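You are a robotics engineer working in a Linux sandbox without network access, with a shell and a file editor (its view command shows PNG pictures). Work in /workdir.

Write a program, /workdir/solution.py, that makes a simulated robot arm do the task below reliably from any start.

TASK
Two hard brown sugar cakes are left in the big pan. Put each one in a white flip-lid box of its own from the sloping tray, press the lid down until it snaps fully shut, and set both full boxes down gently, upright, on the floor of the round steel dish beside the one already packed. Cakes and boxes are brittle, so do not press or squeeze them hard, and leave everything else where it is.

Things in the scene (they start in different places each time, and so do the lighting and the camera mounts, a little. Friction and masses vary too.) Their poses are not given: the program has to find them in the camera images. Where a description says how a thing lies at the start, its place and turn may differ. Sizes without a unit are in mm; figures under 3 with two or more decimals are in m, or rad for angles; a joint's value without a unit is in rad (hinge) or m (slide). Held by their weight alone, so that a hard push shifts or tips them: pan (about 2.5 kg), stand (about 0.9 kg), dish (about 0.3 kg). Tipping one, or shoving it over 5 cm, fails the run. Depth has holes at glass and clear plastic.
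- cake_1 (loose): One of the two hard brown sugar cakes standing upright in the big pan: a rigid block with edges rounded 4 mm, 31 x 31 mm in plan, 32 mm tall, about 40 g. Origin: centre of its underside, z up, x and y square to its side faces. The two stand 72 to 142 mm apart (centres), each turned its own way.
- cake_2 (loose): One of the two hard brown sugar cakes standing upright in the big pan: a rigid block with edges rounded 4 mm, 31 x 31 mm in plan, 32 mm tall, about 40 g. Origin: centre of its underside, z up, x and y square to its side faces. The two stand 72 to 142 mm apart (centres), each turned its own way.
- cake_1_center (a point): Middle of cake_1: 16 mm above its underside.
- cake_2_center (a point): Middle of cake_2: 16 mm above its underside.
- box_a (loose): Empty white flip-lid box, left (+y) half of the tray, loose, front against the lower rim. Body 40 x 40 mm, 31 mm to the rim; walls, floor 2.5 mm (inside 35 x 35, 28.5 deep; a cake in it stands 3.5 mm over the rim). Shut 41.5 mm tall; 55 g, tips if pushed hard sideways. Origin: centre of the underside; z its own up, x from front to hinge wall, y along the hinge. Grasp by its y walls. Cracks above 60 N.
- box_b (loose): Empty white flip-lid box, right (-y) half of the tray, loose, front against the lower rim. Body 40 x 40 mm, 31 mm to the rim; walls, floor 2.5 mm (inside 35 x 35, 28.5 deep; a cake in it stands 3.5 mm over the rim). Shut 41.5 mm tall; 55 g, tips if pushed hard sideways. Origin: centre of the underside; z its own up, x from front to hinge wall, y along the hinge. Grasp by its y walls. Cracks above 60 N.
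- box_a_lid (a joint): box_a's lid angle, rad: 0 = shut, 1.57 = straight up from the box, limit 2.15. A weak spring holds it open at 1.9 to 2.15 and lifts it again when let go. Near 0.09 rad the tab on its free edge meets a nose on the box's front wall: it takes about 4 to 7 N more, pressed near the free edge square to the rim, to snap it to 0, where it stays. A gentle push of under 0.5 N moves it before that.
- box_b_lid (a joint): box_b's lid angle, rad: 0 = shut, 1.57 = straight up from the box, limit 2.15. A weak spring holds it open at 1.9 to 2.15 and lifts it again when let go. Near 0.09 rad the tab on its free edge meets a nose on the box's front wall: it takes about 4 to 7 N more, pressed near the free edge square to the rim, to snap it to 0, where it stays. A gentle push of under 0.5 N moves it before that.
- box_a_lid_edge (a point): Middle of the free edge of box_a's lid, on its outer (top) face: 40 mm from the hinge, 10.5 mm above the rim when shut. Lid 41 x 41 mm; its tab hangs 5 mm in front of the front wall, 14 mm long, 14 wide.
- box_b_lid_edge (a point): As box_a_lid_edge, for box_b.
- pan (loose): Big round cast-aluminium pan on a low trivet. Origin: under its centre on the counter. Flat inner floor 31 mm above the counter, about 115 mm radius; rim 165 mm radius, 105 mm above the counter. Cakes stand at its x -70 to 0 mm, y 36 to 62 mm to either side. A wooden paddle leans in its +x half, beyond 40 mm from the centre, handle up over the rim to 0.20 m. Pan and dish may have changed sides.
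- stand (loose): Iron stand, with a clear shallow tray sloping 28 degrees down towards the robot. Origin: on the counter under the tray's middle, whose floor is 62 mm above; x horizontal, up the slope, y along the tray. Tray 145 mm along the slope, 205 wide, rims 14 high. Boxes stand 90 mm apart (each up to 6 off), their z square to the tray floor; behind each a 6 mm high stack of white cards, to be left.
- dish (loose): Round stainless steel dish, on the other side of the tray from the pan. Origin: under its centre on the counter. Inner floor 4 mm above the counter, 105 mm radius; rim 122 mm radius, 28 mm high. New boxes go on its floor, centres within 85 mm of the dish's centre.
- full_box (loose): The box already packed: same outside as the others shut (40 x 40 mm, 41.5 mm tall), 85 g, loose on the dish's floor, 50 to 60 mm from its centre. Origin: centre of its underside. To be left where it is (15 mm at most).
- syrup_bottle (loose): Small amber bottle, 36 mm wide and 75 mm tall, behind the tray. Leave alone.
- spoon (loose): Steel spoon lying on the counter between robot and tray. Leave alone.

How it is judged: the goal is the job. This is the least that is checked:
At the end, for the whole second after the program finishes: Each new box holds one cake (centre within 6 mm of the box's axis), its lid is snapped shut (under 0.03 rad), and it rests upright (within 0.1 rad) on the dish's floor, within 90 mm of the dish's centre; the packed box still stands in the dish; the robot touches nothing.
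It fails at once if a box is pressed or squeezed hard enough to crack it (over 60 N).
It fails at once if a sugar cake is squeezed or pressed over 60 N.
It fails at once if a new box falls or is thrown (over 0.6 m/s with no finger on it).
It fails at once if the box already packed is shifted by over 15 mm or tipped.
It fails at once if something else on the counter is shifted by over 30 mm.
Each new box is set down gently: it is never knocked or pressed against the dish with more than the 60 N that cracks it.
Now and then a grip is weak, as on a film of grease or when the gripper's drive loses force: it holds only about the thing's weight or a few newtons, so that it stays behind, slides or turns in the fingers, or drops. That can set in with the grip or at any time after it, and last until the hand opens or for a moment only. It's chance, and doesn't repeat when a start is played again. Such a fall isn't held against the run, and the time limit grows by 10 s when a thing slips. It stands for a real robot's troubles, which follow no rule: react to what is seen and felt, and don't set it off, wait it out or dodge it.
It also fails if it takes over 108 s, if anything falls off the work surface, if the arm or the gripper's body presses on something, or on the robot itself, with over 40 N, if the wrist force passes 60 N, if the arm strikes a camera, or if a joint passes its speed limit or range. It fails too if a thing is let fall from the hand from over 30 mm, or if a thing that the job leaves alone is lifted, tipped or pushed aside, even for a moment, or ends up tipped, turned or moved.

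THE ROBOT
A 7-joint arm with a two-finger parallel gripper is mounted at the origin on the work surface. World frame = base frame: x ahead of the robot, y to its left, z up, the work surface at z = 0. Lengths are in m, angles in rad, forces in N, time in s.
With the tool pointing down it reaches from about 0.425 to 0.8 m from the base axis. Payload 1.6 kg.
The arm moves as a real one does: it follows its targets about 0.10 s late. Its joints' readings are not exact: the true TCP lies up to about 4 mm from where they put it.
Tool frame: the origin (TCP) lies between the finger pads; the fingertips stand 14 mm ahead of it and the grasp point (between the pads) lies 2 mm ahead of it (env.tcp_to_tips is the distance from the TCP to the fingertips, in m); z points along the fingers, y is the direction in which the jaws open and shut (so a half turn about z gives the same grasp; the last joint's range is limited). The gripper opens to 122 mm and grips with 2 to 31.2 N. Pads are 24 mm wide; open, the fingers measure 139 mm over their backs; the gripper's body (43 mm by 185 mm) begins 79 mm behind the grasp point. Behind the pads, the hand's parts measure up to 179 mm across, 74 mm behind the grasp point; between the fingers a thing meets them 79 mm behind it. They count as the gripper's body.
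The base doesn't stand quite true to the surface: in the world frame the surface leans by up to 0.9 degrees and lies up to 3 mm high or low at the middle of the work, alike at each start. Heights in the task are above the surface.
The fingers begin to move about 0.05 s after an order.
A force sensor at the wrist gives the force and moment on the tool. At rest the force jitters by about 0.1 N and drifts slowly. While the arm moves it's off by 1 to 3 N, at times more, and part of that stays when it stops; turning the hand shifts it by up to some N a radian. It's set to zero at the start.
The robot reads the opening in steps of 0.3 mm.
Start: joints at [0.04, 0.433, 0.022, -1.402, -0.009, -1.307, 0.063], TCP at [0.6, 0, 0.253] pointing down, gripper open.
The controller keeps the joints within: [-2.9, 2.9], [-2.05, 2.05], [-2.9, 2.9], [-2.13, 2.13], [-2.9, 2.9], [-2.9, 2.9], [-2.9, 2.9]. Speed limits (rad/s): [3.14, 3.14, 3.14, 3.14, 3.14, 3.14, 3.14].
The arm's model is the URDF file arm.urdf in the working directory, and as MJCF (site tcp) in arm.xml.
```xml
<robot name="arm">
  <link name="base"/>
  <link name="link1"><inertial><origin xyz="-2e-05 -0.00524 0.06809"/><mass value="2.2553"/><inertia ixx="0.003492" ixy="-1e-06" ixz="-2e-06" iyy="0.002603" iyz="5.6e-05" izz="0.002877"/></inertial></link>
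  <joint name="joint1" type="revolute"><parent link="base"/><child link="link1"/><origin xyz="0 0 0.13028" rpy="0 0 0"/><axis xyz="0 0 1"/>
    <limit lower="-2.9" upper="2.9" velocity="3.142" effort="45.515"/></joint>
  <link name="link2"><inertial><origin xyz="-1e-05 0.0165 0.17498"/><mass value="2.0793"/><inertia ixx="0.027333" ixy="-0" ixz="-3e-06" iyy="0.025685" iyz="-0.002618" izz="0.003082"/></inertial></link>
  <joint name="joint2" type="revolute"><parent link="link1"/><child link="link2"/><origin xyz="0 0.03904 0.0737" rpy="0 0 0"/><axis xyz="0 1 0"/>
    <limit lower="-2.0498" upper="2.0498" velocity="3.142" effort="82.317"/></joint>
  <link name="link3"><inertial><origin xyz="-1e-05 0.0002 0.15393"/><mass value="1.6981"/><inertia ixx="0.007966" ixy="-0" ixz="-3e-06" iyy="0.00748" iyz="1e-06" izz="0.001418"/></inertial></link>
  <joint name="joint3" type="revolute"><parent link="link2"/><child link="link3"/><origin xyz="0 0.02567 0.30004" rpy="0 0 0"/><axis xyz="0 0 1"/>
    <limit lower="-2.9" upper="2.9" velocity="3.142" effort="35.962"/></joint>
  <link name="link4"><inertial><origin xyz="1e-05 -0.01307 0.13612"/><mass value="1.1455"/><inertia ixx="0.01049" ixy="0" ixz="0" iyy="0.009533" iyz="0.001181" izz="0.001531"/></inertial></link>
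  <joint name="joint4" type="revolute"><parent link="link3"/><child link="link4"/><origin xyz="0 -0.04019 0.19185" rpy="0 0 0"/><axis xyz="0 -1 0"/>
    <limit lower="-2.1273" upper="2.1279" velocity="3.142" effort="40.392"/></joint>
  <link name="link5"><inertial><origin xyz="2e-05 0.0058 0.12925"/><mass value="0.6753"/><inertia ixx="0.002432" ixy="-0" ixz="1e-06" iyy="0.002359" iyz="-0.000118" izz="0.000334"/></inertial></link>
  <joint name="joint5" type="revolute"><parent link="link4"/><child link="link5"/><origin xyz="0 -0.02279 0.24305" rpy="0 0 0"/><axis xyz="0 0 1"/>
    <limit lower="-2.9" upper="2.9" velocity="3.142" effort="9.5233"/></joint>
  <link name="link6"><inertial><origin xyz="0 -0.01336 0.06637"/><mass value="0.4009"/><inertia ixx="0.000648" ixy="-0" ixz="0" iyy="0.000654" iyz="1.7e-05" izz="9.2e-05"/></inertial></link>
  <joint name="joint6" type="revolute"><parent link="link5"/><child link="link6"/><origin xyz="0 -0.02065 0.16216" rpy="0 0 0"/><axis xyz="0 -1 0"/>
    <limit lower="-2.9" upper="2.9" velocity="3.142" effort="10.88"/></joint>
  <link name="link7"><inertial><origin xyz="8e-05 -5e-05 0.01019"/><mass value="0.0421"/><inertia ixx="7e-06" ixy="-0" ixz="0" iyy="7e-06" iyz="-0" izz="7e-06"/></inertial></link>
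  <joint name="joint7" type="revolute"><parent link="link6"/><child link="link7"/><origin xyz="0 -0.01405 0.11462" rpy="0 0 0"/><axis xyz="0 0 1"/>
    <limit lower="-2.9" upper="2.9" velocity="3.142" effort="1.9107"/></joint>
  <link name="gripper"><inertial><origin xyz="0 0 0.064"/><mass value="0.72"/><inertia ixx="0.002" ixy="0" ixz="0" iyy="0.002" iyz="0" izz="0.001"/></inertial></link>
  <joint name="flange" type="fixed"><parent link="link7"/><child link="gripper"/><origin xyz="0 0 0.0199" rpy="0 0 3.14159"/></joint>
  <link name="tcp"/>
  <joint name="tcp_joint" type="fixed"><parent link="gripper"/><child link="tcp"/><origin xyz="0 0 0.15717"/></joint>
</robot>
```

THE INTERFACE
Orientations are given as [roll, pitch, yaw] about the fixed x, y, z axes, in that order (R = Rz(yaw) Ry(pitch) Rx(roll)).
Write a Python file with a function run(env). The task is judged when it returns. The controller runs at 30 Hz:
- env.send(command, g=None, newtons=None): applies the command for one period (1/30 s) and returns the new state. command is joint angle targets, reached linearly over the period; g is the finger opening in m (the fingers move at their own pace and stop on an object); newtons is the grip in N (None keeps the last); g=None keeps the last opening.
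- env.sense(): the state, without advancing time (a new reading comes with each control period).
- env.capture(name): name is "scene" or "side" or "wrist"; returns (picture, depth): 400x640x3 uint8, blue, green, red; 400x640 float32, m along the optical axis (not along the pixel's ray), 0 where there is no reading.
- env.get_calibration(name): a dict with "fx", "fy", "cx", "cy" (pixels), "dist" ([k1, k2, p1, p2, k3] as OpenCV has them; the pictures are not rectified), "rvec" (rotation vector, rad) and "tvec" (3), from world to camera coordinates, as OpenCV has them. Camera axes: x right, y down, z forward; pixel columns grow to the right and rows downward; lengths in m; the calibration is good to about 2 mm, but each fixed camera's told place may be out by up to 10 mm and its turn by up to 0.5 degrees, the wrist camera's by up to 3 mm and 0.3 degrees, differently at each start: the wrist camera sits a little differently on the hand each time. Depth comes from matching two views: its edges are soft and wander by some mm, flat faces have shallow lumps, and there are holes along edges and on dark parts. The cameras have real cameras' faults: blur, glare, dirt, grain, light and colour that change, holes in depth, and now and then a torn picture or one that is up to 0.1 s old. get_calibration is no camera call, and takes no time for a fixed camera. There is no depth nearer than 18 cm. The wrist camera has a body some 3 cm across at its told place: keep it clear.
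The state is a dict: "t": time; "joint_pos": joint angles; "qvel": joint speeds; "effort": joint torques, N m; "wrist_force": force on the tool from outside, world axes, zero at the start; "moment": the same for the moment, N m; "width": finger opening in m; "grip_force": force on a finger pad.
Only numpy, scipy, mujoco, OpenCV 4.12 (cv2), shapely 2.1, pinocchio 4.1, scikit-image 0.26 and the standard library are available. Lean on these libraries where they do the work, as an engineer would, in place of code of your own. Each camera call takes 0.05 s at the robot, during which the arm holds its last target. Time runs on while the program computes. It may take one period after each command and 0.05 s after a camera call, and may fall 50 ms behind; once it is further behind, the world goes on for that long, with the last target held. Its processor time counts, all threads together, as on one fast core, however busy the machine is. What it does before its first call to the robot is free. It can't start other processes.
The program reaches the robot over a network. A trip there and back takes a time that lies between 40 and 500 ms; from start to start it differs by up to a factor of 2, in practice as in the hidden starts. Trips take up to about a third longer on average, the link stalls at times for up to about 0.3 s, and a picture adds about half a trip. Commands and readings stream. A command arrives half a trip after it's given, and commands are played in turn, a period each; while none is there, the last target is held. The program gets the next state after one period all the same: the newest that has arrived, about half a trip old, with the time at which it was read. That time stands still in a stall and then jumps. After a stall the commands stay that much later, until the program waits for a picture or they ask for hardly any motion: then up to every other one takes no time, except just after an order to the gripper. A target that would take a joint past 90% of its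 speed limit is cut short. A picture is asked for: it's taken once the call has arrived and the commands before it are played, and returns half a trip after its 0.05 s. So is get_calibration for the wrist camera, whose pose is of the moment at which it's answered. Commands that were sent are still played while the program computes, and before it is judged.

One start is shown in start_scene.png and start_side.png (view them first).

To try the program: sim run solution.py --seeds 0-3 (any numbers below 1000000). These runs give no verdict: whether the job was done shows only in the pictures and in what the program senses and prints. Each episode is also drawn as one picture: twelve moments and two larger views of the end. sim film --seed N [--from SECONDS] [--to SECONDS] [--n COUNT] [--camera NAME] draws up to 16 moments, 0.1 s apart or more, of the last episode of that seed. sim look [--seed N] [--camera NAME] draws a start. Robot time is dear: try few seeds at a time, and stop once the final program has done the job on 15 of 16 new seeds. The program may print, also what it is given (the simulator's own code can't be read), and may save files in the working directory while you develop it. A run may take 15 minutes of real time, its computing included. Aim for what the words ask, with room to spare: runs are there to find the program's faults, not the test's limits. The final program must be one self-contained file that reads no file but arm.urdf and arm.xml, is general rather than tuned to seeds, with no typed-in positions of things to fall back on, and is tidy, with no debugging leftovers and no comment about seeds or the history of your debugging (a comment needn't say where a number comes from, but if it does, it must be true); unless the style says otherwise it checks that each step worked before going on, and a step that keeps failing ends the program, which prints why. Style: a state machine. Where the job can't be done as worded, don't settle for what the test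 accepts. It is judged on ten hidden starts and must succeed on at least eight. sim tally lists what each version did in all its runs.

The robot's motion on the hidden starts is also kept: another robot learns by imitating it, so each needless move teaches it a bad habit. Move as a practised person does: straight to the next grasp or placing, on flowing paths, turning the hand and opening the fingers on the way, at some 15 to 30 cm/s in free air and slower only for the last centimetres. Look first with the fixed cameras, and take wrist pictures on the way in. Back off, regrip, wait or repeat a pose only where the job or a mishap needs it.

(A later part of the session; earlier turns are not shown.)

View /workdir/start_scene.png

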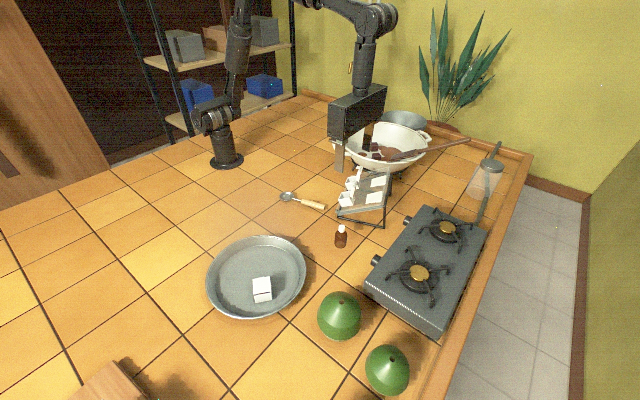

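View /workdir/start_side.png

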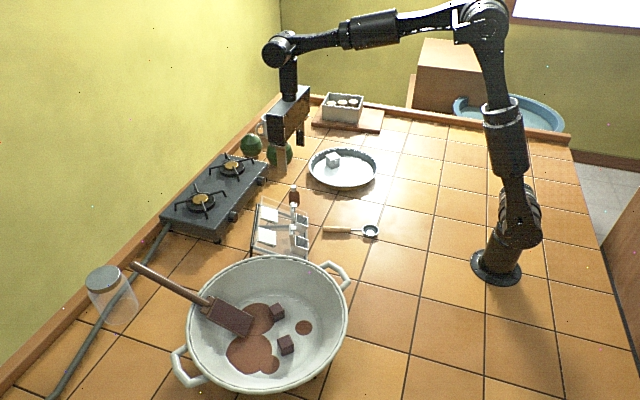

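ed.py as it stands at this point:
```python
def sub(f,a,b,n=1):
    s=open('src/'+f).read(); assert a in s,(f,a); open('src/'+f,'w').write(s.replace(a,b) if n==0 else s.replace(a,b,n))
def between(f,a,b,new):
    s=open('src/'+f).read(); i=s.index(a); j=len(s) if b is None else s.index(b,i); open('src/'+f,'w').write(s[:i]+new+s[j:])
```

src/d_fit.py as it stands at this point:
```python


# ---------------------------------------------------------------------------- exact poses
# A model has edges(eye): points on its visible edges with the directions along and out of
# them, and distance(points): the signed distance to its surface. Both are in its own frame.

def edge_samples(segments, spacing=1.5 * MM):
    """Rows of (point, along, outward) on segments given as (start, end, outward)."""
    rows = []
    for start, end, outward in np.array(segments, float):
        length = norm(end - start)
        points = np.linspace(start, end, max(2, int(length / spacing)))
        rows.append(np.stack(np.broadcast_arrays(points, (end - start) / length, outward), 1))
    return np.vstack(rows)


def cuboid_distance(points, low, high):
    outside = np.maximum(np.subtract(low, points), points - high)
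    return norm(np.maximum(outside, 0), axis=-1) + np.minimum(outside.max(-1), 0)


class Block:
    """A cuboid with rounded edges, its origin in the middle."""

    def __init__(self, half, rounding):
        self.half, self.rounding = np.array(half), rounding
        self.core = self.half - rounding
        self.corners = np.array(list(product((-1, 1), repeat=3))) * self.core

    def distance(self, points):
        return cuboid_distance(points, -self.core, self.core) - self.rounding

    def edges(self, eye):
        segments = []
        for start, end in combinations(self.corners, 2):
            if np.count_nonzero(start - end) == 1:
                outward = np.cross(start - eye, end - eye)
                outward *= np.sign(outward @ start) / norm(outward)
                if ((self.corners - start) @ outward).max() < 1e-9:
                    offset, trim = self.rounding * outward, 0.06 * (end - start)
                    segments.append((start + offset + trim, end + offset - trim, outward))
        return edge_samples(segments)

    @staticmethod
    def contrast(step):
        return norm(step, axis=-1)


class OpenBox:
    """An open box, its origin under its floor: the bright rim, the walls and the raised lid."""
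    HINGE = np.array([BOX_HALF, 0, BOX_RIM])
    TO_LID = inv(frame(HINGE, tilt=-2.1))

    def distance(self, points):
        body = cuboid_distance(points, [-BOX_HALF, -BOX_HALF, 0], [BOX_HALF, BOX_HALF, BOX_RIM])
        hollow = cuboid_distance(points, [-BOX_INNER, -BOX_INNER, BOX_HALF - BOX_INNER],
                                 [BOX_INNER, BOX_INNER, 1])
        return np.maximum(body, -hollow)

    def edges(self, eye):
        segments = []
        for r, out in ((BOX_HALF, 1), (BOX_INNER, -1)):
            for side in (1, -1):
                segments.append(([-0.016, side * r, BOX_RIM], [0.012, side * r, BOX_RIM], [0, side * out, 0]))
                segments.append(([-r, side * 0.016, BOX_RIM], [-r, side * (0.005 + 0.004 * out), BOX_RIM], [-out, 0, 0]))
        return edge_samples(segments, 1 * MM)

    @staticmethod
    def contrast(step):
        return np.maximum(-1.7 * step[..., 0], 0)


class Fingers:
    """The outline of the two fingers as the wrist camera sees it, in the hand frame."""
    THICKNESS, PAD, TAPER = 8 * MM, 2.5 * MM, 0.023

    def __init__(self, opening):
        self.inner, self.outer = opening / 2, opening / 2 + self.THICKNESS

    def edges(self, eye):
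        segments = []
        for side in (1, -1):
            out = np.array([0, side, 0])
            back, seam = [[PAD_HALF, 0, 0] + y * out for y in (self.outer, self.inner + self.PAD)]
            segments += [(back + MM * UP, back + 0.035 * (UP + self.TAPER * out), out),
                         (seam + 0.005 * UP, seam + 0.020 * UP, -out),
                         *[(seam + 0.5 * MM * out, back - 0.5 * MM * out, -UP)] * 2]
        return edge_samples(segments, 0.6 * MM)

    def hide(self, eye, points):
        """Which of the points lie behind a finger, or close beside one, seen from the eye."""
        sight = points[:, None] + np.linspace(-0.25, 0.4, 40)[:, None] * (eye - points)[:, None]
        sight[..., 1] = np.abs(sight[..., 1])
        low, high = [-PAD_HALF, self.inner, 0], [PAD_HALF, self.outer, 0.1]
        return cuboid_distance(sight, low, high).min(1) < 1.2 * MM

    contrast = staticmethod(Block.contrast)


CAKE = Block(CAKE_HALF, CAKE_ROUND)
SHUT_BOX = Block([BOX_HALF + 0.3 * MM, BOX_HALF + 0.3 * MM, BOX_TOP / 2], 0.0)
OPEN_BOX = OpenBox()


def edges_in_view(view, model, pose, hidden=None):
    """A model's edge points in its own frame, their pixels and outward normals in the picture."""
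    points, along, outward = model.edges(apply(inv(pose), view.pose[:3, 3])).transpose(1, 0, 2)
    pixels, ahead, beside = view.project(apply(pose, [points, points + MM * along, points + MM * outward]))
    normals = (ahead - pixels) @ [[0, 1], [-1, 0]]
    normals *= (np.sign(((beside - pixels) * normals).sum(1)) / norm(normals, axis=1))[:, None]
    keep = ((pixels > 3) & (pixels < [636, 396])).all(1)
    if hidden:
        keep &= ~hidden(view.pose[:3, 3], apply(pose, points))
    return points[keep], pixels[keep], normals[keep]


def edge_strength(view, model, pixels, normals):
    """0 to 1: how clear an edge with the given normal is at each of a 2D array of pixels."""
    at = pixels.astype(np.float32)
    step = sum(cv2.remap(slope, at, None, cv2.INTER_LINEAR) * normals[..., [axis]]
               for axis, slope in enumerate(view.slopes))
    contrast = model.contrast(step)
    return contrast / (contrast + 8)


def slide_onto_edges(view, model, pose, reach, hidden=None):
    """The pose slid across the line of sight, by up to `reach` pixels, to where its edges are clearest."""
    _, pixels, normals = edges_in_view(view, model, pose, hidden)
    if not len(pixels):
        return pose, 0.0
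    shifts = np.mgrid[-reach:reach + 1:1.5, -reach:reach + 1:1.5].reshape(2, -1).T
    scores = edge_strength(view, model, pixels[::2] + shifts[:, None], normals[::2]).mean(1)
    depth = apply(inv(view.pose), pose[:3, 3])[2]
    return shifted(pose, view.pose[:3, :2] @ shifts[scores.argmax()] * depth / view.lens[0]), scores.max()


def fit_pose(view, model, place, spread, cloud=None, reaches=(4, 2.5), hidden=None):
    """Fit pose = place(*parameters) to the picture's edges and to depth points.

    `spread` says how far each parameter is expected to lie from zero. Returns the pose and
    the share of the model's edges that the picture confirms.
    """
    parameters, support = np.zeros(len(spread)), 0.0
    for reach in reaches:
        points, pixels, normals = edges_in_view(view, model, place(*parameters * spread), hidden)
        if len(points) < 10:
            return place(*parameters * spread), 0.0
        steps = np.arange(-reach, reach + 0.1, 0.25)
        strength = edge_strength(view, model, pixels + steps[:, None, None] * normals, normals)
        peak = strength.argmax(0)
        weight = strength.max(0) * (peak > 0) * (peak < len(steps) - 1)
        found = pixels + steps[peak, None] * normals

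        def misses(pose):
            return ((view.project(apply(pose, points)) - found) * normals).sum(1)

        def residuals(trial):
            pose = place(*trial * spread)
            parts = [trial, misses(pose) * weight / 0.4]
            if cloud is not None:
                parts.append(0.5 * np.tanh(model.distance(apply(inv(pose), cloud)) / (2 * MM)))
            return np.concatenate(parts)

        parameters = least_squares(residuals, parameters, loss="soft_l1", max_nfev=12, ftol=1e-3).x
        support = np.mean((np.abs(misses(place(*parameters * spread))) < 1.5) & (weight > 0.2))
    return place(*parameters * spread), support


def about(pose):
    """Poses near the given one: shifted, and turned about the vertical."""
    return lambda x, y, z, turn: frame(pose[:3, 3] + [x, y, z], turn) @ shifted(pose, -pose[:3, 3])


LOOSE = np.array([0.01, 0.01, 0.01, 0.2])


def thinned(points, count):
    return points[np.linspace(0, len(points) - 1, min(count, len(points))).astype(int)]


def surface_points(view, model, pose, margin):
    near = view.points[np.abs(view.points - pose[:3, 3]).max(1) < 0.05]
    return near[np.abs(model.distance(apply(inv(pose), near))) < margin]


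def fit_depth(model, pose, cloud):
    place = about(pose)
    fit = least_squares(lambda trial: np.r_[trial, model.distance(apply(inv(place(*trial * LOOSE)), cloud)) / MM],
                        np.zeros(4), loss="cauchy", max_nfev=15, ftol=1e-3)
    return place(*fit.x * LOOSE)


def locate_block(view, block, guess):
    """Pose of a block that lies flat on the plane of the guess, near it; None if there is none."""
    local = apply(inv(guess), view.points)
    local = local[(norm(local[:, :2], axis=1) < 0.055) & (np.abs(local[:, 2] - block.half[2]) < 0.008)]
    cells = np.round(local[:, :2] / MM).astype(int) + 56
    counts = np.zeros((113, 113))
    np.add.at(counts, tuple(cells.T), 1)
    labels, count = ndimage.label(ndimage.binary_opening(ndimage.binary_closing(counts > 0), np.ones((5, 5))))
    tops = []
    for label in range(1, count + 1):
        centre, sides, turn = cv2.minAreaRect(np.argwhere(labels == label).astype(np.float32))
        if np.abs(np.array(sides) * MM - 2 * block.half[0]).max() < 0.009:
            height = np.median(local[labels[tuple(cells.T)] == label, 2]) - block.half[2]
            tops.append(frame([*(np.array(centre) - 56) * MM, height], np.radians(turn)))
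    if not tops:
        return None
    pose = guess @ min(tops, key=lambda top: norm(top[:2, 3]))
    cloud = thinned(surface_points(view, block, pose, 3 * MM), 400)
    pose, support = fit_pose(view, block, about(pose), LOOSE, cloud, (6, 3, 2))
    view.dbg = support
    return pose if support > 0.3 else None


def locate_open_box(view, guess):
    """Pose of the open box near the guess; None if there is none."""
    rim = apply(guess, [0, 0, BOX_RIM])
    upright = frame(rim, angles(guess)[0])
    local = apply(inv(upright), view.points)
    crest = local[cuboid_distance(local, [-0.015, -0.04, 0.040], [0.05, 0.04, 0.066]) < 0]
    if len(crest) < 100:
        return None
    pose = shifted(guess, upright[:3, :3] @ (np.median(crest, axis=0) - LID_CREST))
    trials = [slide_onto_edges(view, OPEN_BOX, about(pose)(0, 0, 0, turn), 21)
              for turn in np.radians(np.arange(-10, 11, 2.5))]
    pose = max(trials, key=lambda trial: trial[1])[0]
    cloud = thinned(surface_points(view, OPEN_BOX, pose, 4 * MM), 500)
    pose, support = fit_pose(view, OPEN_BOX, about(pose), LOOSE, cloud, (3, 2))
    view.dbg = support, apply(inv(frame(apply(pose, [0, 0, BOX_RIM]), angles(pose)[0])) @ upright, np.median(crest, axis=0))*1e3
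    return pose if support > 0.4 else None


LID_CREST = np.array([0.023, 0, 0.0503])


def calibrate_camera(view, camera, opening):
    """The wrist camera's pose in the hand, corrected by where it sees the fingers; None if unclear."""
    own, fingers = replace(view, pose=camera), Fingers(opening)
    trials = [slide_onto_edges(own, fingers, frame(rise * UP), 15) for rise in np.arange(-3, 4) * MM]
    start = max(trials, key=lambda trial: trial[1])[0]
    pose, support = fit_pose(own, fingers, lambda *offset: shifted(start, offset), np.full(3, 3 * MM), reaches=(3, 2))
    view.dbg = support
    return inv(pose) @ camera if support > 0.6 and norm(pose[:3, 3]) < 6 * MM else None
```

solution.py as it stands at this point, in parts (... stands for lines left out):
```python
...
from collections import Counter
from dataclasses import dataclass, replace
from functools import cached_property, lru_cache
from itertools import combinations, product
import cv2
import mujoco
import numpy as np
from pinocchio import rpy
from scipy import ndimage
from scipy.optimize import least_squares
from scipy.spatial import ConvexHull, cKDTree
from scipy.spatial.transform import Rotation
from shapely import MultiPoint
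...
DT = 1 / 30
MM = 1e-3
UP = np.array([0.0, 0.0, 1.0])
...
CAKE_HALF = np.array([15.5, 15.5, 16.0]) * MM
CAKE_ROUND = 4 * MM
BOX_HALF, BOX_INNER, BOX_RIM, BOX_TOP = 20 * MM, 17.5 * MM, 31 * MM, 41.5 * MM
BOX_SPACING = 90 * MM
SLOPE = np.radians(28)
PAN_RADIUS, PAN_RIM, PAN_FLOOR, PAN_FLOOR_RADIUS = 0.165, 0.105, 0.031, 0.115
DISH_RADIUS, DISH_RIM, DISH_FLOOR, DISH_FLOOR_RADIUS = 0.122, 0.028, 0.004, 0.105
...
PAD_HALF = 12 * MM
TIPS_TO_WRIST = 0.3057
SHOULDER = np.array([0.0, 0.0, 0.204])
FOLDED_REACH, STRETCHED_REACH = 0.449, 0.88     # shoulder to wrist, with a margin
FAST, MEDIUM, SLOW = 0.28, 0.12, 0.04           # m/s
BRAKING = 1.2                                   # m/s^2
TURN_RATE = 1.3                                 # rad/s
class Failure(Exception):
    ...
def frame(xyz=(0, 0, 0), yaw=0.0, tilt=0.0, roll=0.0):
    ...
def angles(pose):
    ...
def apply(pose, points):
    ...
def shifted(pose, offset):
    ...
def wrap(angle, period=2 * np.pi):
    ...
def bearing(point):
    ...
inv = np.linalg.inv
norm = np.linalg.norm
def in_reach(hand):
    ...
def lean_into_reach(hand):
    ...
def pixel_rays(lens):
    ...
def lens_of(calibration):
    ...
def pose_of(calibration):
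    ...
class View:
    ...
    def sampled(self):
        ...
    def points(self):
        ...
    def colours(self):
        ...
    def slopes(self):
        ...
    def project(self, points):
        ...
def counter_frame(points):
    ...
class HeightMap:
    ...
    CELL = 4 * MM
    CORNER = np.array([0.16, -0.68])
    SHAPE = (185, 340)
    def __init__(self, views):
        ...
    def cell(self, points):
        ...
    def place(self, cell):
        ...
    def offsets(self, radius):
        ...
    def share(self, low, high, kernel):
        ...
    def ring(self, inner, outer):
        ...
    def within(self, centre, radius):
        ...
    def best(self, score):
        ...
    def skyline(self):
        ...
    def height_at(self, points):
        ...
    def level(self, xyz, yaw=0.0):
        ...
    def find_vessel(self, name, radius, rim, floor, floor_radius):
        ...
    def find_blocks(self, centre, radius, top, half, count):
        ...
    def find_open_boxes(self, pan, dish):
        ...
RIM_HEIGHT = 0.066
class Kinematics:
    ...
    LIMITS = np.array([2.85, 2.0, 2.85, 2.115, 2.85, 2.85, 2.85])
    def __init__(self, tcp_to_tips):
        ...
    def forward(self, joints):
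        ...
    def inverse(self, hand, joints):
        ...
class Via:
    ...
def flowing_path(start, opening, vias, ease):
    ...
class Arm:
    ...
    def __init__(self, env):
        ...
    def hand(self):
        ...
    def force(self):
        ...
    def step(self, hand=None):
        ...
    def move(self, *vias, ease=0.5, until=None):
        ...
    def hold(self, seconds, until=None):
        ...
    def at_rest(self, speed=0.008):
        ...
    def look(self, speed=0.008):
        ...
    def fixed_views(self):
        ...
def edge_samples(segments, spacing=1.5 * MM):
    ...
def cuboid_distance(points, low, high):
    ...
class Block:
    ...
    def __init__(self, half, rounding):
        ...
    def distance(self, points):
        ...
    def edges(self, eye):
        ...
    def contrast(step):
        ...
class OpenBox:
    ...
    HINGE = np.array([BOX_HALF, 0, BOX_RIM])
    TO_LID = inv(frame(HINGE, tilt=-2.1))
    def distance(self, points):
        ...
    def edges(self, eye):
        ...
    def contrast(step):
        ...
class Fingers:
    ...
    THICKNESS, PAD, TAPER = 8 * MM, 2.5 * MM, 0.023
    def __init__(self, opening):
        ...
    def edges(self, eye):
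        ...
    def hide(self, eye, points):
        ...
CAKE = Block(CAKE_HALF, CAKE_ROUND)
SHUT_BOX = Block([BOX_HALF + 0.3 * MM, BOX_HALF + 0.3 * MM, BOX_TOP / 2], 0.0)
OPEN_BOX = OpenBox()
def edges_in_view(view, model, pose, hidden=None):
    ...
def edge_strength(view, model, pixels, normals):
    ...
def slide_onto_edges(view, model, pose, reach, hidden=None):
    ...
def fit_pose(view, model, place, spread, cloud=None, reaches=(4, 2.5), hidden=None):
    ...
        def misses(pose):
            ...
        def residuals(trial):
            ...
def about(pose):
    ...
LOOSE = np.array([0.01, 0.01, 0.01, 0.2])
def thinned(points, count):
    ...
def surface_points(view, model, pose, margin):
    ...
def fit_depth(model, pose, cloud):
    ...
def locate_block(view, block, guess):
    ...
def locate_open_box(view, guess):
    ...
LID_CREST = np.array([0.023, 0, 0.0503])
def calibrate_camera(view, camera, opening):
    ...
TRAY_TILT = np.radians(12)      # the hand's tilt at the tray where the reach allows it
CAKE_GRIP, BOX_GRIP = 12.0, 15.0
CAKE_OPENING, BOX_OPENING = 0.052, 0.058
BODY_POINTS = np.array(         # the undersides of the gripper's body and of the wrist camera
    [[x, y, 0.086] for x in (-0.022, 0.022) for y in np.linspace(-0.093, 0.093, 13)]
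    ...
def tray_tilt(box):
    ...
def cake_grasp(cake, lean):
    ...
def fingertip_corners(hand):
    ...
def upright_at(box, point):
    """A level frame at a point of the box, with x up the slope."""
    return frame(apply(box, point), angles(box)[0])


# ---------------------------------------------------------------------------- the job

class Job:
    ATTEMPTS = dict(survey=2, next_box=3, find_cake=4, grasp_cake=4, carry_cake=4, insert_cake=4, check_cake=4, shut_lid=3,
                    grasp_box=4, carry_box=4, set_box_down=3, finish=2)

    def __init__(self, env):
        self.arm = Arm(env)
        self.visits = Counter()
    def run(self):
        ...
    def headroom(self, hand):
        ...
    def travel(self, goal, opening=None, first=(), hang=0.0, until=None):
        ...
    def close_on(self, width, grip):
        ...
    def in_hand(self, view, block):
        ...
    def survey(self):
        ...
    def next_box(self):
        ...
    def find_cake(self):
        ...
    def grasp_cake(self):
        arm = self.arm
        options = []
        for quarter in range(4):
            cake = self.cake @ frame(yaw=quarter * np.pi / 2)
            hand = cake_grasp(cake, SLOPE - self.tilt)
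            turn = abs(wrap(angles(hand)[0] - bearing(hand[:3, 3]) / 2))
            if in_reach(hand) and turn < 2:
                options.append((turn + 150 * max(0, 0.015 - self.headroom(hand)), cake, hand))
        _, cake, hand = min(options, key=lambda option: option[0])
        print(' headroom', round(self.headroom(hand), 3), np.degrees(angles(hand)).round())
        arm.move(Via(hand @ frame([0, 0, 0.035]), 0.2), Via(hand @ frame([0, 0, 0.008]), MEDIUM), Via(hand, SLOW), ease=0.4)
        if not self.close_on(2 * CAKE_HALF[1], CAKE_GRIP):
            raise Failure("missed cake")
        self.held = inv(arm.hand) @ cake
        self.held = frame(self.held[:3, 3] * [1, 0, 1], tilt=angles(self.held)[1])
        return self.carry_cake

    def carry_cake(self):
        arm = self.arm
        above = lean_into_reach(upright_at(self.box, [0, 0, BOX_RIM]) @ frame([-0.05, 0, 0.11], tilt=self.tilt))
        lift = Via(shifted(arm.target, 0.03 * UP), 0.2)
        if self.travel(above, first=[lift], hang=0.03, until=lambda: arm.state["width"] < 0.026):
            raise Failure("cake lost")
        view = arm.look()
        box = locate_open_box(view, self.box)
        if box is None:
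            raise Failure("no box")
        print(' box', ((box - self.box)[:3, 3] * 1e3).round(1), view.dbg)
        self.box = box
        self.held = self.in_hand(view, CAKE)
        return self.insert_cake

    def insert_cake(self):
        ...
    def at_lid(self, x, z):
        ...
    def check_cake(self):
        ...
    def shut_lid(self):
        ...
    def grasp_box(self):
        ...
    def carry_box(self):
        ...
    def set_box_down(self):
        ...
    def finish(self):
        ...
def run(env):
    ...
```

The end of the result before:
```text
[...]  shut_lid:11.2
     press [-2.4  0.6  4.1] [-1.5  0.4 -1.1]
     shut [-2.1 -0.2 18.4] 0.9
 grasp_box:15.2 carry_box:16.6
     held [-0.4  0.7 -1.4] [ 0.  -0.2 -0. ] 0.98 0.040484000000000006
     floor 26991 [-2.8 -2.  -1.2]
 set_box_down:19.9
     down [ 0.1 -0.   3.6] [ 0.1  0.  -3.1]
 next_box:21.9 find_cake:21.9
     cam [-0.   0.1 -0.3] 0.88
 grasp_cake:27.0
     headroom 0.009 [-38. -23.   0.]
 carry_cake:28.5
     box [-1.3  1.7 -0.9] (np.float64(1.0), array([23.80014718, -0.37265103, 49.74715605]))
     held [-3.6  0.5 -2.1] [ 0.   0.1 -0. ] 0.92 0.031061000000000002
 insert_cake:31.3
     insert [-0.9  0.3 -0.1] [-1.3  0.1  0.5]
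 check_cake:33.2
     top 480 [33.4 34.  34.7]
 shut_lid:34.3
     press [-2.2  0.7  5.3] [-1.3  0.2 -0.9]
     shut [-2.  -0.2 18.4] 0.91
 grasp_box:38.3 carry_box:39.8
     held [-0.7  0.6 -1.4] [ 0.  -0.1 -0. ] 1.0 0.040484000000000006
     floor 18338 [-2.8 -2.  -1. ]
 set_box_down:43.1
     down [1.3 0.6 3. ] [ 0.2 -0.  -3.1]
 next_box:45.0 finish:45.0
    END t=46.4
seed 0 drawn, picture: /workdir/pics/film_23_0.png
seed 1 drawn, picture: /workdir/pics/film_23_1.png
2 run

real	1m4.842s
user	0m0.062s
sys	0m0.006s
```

```bash
cd /workdir; cat > w.py <<'E'
exec(open('u.py').read())
ims=[]
for a in sys.argv[1:]:
    s,_,ks=a.partition(':');D=load(s)
    for k in (map(int,ks.split(',')) if ks else range(len(D['W']))):
        v=D['W'][k];im=v.picture.copy();cv2.putText(im,f"{s}:{k} t={v.st['t']:.1f}",(5,20),0,.7,(0,255,0),2);ims.append(im)
if len(ims)>6: ims=[cv2.resize(i,None,fx=.62,fy=.62,interpolation=cv2.INTER_AREA) for i in ims]
tile(ims,4 if len(ims)>6 else 2,'a.png')
E
cat > f.py <<'E'
exec(open('u.py').read())
D=load(sys.argv[1]);L=[l for l in D['log'] if float(sys.argv[2])<l[3]['t']<float(sys.argv[3])]
t=np.array([l[3]['t'] for l in L]);H=np.array([KIN.forward(l[3]['joint_pos'])[:3,3] for l in L])*1e3;C=np.array([KIN.forward(l[0])[:3,3] for l in L])*1e3
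plot([(n,t,np.c_[H[:,i],C[:,i]]) for i,n in enumerate('xyz')]+[('F',t,[l[3]['wrist_force'] for l in L]),('w,grip',t,[[l[3]['width']*1e3,l[3]['grip_force']] for l in L])],'b.png',1300,140)
E
python w.py 0 1; python f.py 1 8 23
```

View /workdir/pics/a.png

View /workdir/pics/b.png

View /workdir/pics/film_23_1.png

```text
Traceback (most recent call last):
  File "/workdir/w.py", line 4, in <module>
    s,_,ks=a.partition(':');D=load(s)
                              ~~~~^^^
  File "<string>", line 6, in load
ModuleNotFoundError: No module named 'program'
Traceback (most recent call last):
  File "/workdir/f.py", line 2, in <module>
    D=load(sys.argv[1]);L=[l for l in D['log'] if float(sys.argv[2])<l[3]['t']<float(sys.argv[3])]
  File "<string>", line 6, in load
ModuleNotFoundError: No module named 'program'
```

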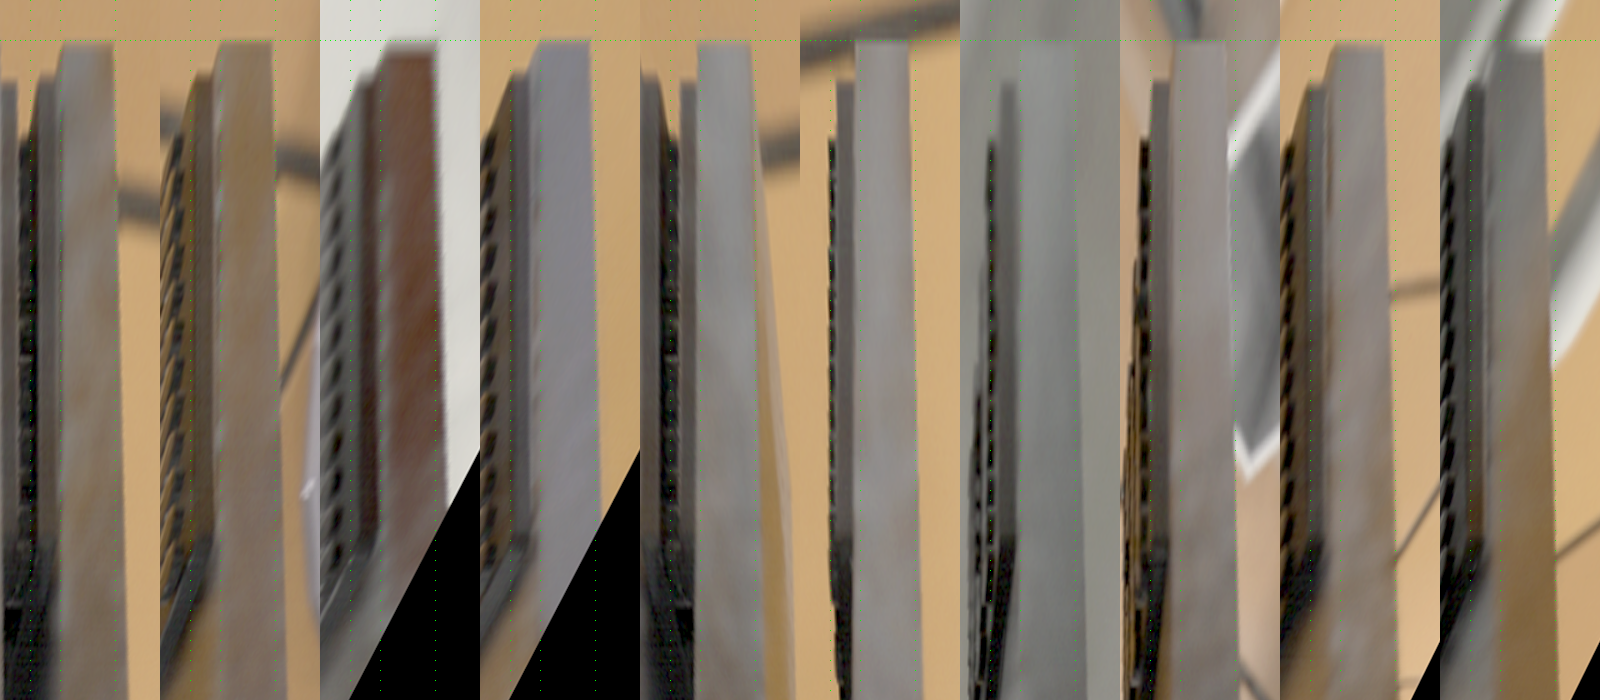

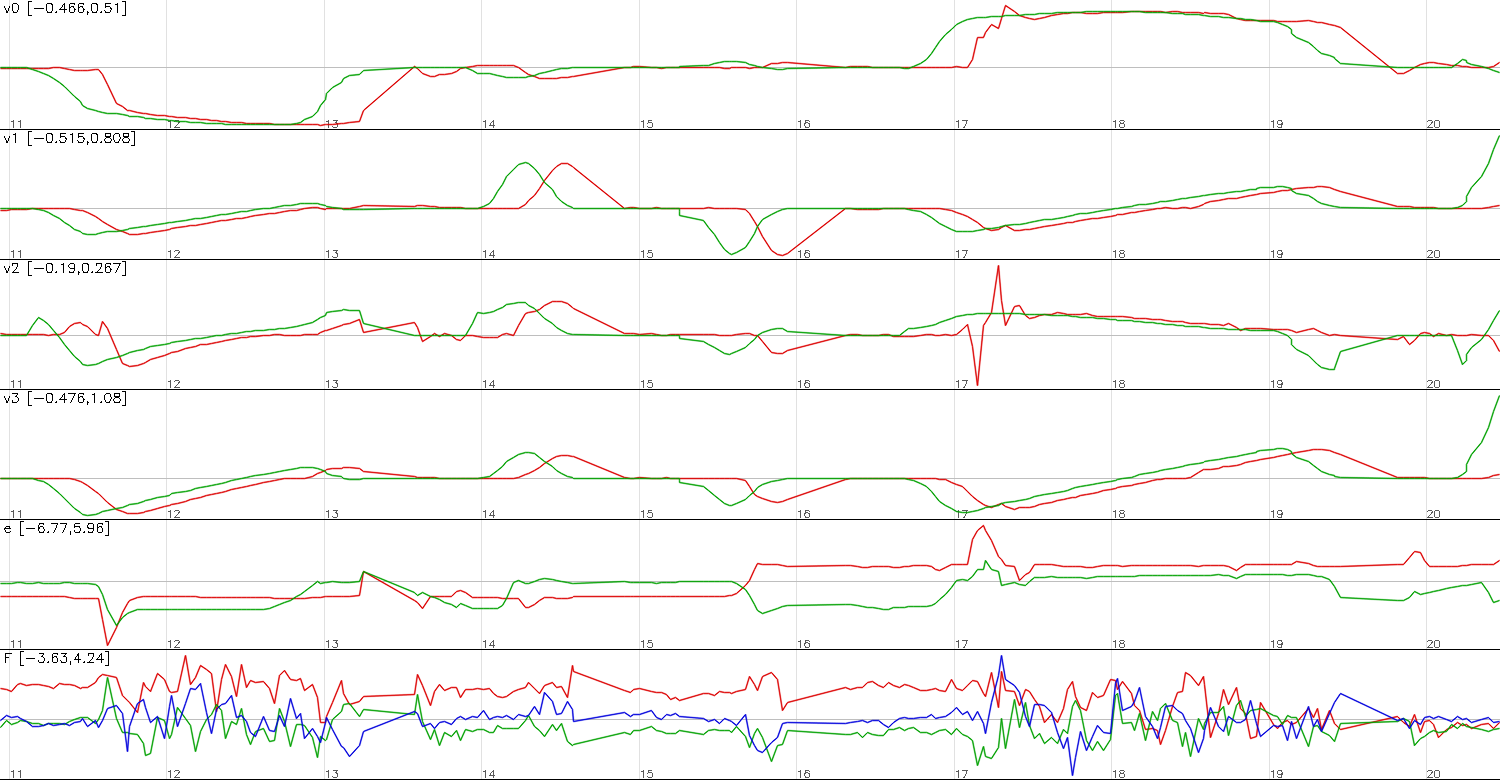

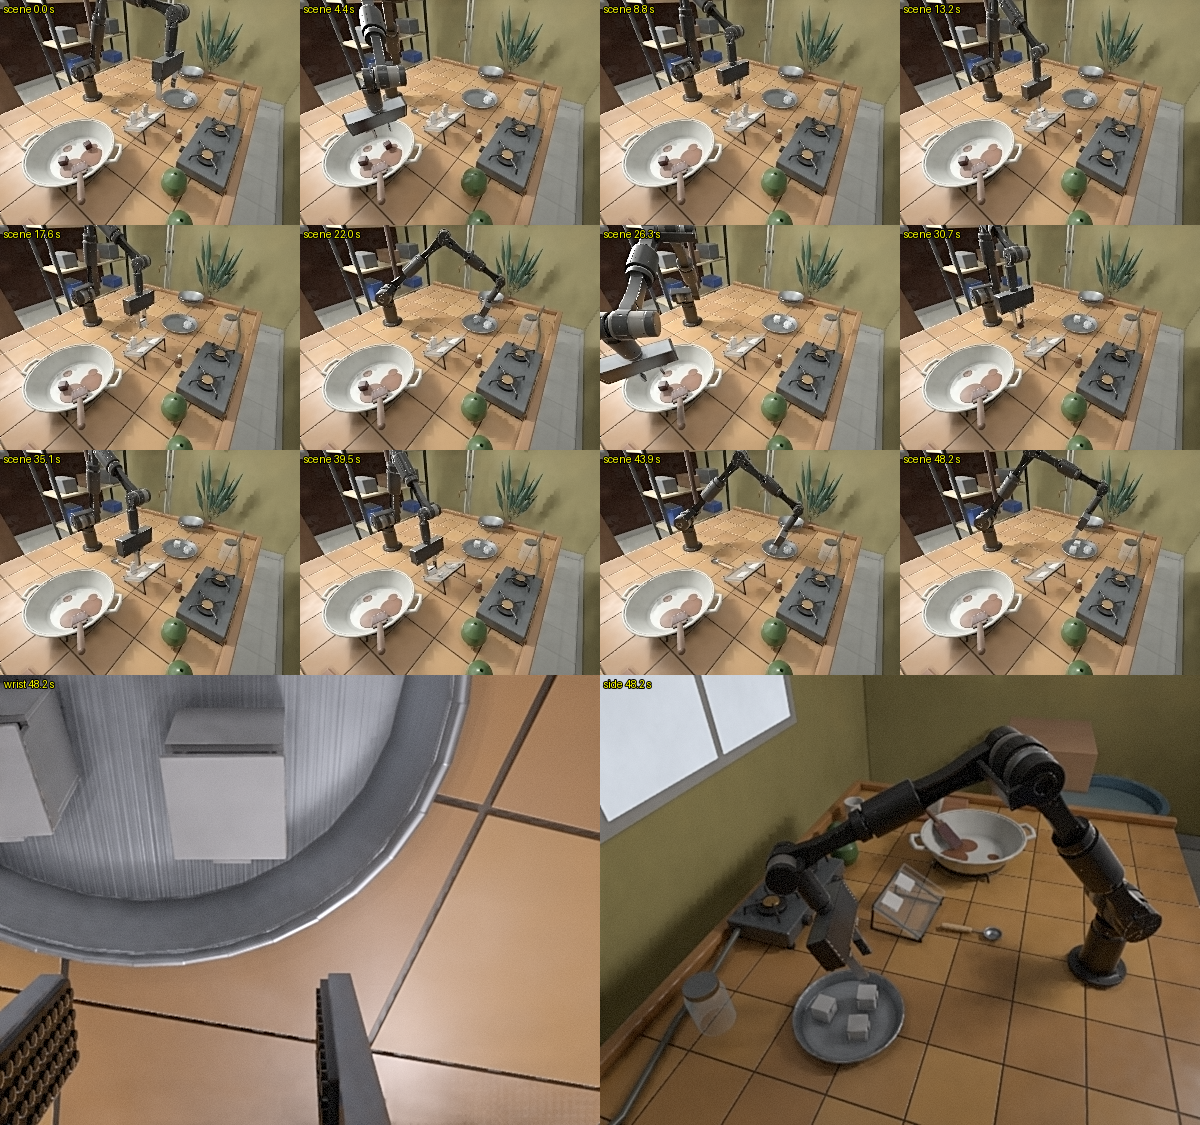

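```bash
cd /workdir; echo "sys.modules['program']=sys.modules['__main__']" >> u.py; python w.py 0 1; python f.py 1 8 23
```

View /workdir/pics/a.png

View /workdir/pics/b.png

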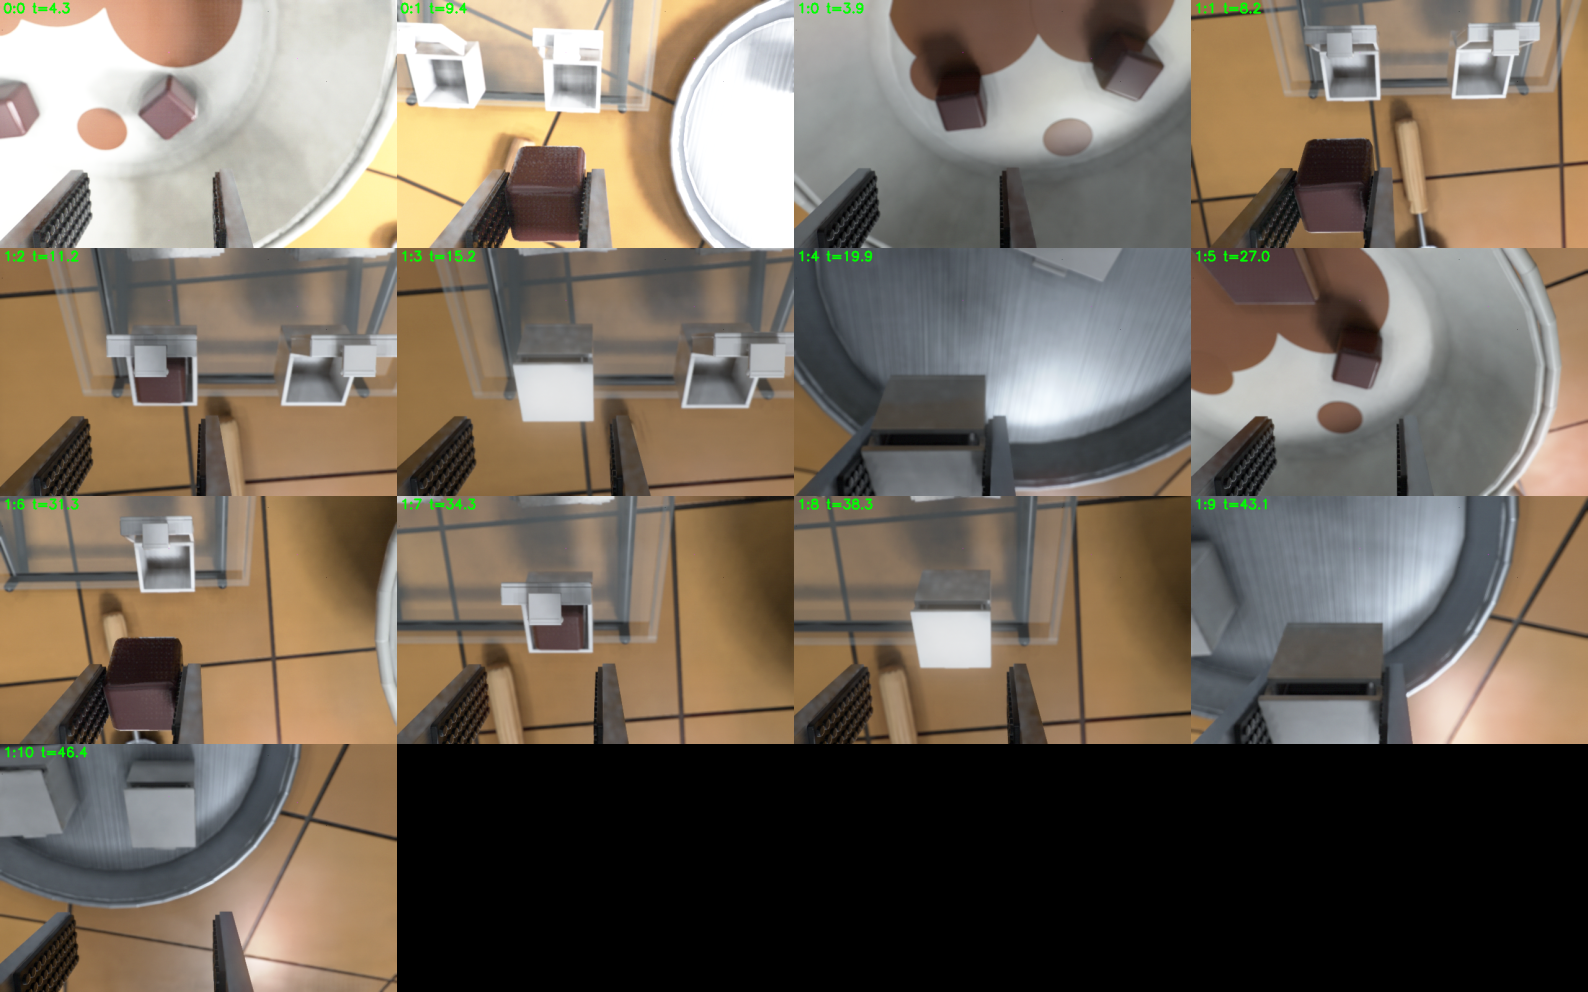

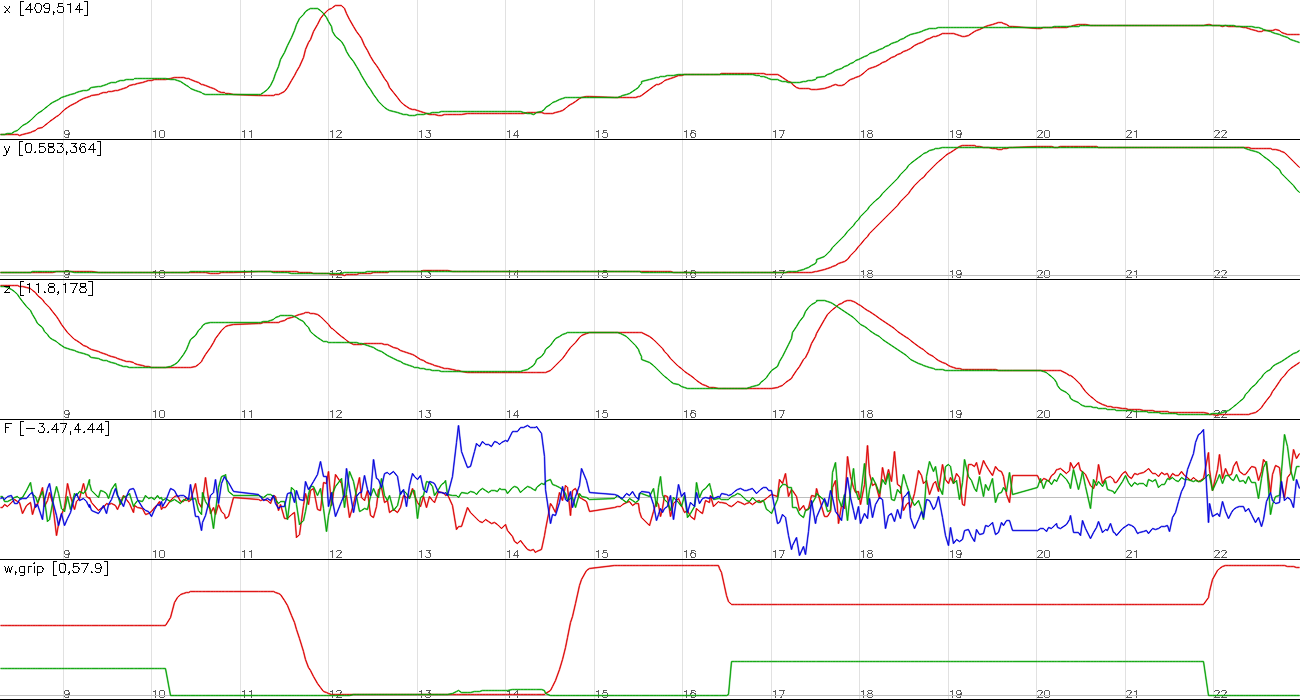

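```bash
cd /workdir; python - <<'E'
from ed import *
between('d_fit.py','def edge_strength','def slide_onto','''def colour_step(view, pixels, normals):
    """Change of colour along the normals, at each of a 2D array of pixels."""
    at = pixels.astype(np.float32)
    return sum(cv2.remap(slope, at, None, cv2.INTER_LINEAR) * normals[..., [axis]].astype(np.float32)
               for axis, slope in enumerate(view.slopes))


def edge_strength(model, step):
    """0 to 1: how clearly a change of colour marks an edge of the model."""
    contrast = model.contrast(step)
    return contrast / (contrast + 8)


''')
sub('d_fit.py','edge_strength(view, model, pixels[::2] + shifts[:, None], normals[::2])','edge_strength(model, colour_step(view, pixels[::2] + shifts[:, None], normals[::2]))')
between('d_fit.py','def fit_pose','def about','''def fit_pose(view, model, place, spread, cloud=None, reaches=(4, 2.5), hidden=None, glare=1.5):
    """Fit pose = place(*parameters) to the picture's edges and to depth points.

    `spread` says how far each parameter is expected to lie from zero, and `glare` by how many
    pixels bright areas may bleed into dark ones. Returns the pose and the share of the model's
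    edges that the picture confirms.
    """
    fit, support = np.zeros(len(spread) + 1), 0.0
    for reach in reaches:
        points, pixels, normals = edges_in_view(view, model, place(*fit[1:] * spread), hidden)
        if len(points) < 10:
            break
        offsets = np.arange(-reach, reach + 0.1, 0.25)
        step = colour_step(view, pixels + offsets[:, None, None] * normals, normals)
        strength = edge_strength(model, step)
        peak = strength.argmax(0)
        weight = strength.max(0) * (peak > 0) * (peak < len(offsets) - 1)
        found = pixels + offsets[peak, None] * normals
        bleed = glare * np.tanh(step[peak, np.arange(len(peak))].mean(1) / 10)

        def misses(trial):
            seen = view.project(apply(place(*trial[1:] * spread), points))
            return ((seen - found) * normals).sum(1) - trial[0] * bleed

        def residuals(trial):
            parts = [trial, misses(trial) * weight]
            if cloud is not None:
                local = apply(inv(place(*trial[1:] * spread)), cloud)
                parts.append(0.7 * np.tanh(model.distance(local) / (2 * MM)))
            return np.concatenate(parts)

        fit = least_squares(residuals, fit, loss="soft_l1", max_nfev=10, ftol=2e-3).x
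        support = np.mean((np.abs(misses(fit)) < 1.5) & (weight > 0.2))
    view.glare = fit[0] * glare
    return place(*fit[1:] * spread), support


''')
sub('d_fit.py','(6, 3, 2)','(6, 3.5)');sub('d_fit.py','cloud, (3, 2))','cloud, (3.5, 3.5))');sub('d_fit.py','reaches=(3, 2))','reaches=(3, 2), glare=0.5)')
E
cat > t7.py <<'E'
exec(open('u.py').read())
def N(D,name,k=0): return [n for n in D['notes'] if n[0]==name][k]
for s in (0,1):
  D=load(s);W=D['W'];cam=calibrate_camera(W[0],D['cam'],W[0].st['width'])
  print('cams',[((lambda c:None if c is None else (c-D['cam'])[:3,3]*1e3)(calibrate_camera(v,D['cam'],v.st['width']))) for v in W])
  for v in W:
    b=KIN.forward(D['log'][v.i-1][3]['joint_pos']); v.pose=v.hand@cam; v.dr=(v.hand-b)[:3,3]*1e3
  for r in range(s+1):
    j=N(D,'carry_cake',r);v=W[5*r];c=locate_block(v,CAKE,j[3]['cake']);h=KIN.forward(D['log'][j[1]-1][3]['joint_pos'])
    held=j[3]['held'].copy();held[:3,3]=(inv(h)@c)[:3,3];print('pred',ps(held),v.glare,v.dr);held[1,3]=0
    o=replace(W[5*r+1],pose=cam);p,su=fit_pose(o,CAKE,lambda x,y,z,t:frame([x,y,z],tilt=t)@held,np.array([.002,.002,.0007,.02]),reaches=(12,4,3),hidden=Fingers(.031).hide);print('seen',ps(p),su,o.glare)
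    for k in ([1,2] if r==0 else [1,2,3,6,7])[:1+9*s]:
        v=W[k];g=N(D,'insert_cake',r)[3]['box'];g=slide_onto_edges(v,OPEN_BOX,g,12)[0];cl=thinned(surface_points(v,OPEN_BOX,g,.004),500)
        p,su=fit_pose(v,OPEN_BOX,about(g),LOOSE,cl);cf=counter_frame(v.points);P=v.points;P=P[(norm(P[:,:2]-g[:2,3],axis=1)<.04)&(P[:,2]>.105)]
        print(r,k,ps(p),round(su,2),round(v.glare,2),'counter %.1f'%(apply(cf,[*g[:2,3],0])[2]*1e3),np.degrees(angles(cf)),'tab %.1f'%(np.percentile(P[:,2],88)*1e3),v.dr)
E
python t7.py
```

```text
cams [array([ 2.11, -0.07, -1.99]), array([ 2.01, -0.22, -2.11])]
pred [ 2.49 -0.96  0.03] [ 0.   15.96  0.  ] 1.9205426246990087 [-0.92  1.06  0.01]
seen [ 1.37  0.17 -0.52] [ 0.   15.34 -0.  ] 0.7837837837837838 1.9977835081006639
0 1 [505.2   -1.82  38.64] [21.67 28.23  0.24] 0.77 0.95 counter 0.7 [ 0.    0.79 -0.45] tab 120.6 [ 0.08 -0.61 -0.02]
cams [array([ 1.72, -3.02, -1.23]), array([ 1.07, -2.73, -3.06]), array([ 1.54, -2.87, -1.7 ]), array([ 1.37, -2.86, -1.78]), array([ 1.39, -2.86, -1.86]), array([ 1.69, -2.96, -1.57]), array([ 1.47, -2.91, -1.95]), array([ 1.57, -2.89, -1.49]), array([ 1.65, -2.94, -1.28]), array([ 1.41, -2.98, -1.38]), array([ 1.56, -2.9 , -1.51])]
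pred [ 2.94 -0.86 -4.13] [ 0.   22.85  0.  ] 1.3641250052585863 [-0.94 -1.14 -0.11]
seen [ 2.55  0.1  -4.37] [ 0.   22.97 -0.  ] 1.0 1.5523313772707197
0 1 [470.42   7.33  38.04] [-5.29 28.45  0.18] 1.0 0.4 counter -0.4 [0.   0.8  0.33] tab 120.2 [ 0.14  0.18 -0.3 ]
0 2 [470.21   6.43  38.37] [-5.37 28.45  0.18] 1.0 0.36 counter -0.4 [0.   0.88 0.29] tab 109.6 [-0.65  1.13  1.01]
pred [ 3.02 -2.08 -4.05] [ 0.   23.45  0.  ] 1.2575893939155414 [-0.39 -0.36 -0.01]
seen [ 0.4   0.31 -6.16] [ 0.   23.76 -0.  ] 1.0 0.9338743461536854
1 1 [462.06 -85.11  37.42] [-5.34 28.45  0.18] 1.0 0.44 counter -1.1 [0.   0.8  0.33] tab 119.6 [ 0.14  0.18 -0.3 ]
1 2 [461.81 -85.65  37.18] [-5.46 28.45  0.18] 0.9 0.41 counter -0.9 [0.   0.88 0.29] tab 106.5 [-0.65  1.13  1.01]
Traceback (most recent call last):
  File "/workdir/t7.py", line 15, in <module>
    print(r,k,ps(p),round(su,2),round(v.glare,2),'counter %.1f'%(apply(cf,[*g[:2,3],0])[2]*1e3),np.degrees(angles(cf)),'tab %.1f'%(np.percentile(P[:,2],88)*1e3),v.dr)
                                                                                                                                   ~~~~~~~~~~~~~^^^^^^^^^^^
IndexError: index -1 is out of bounds for axis 0 with size 0
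```

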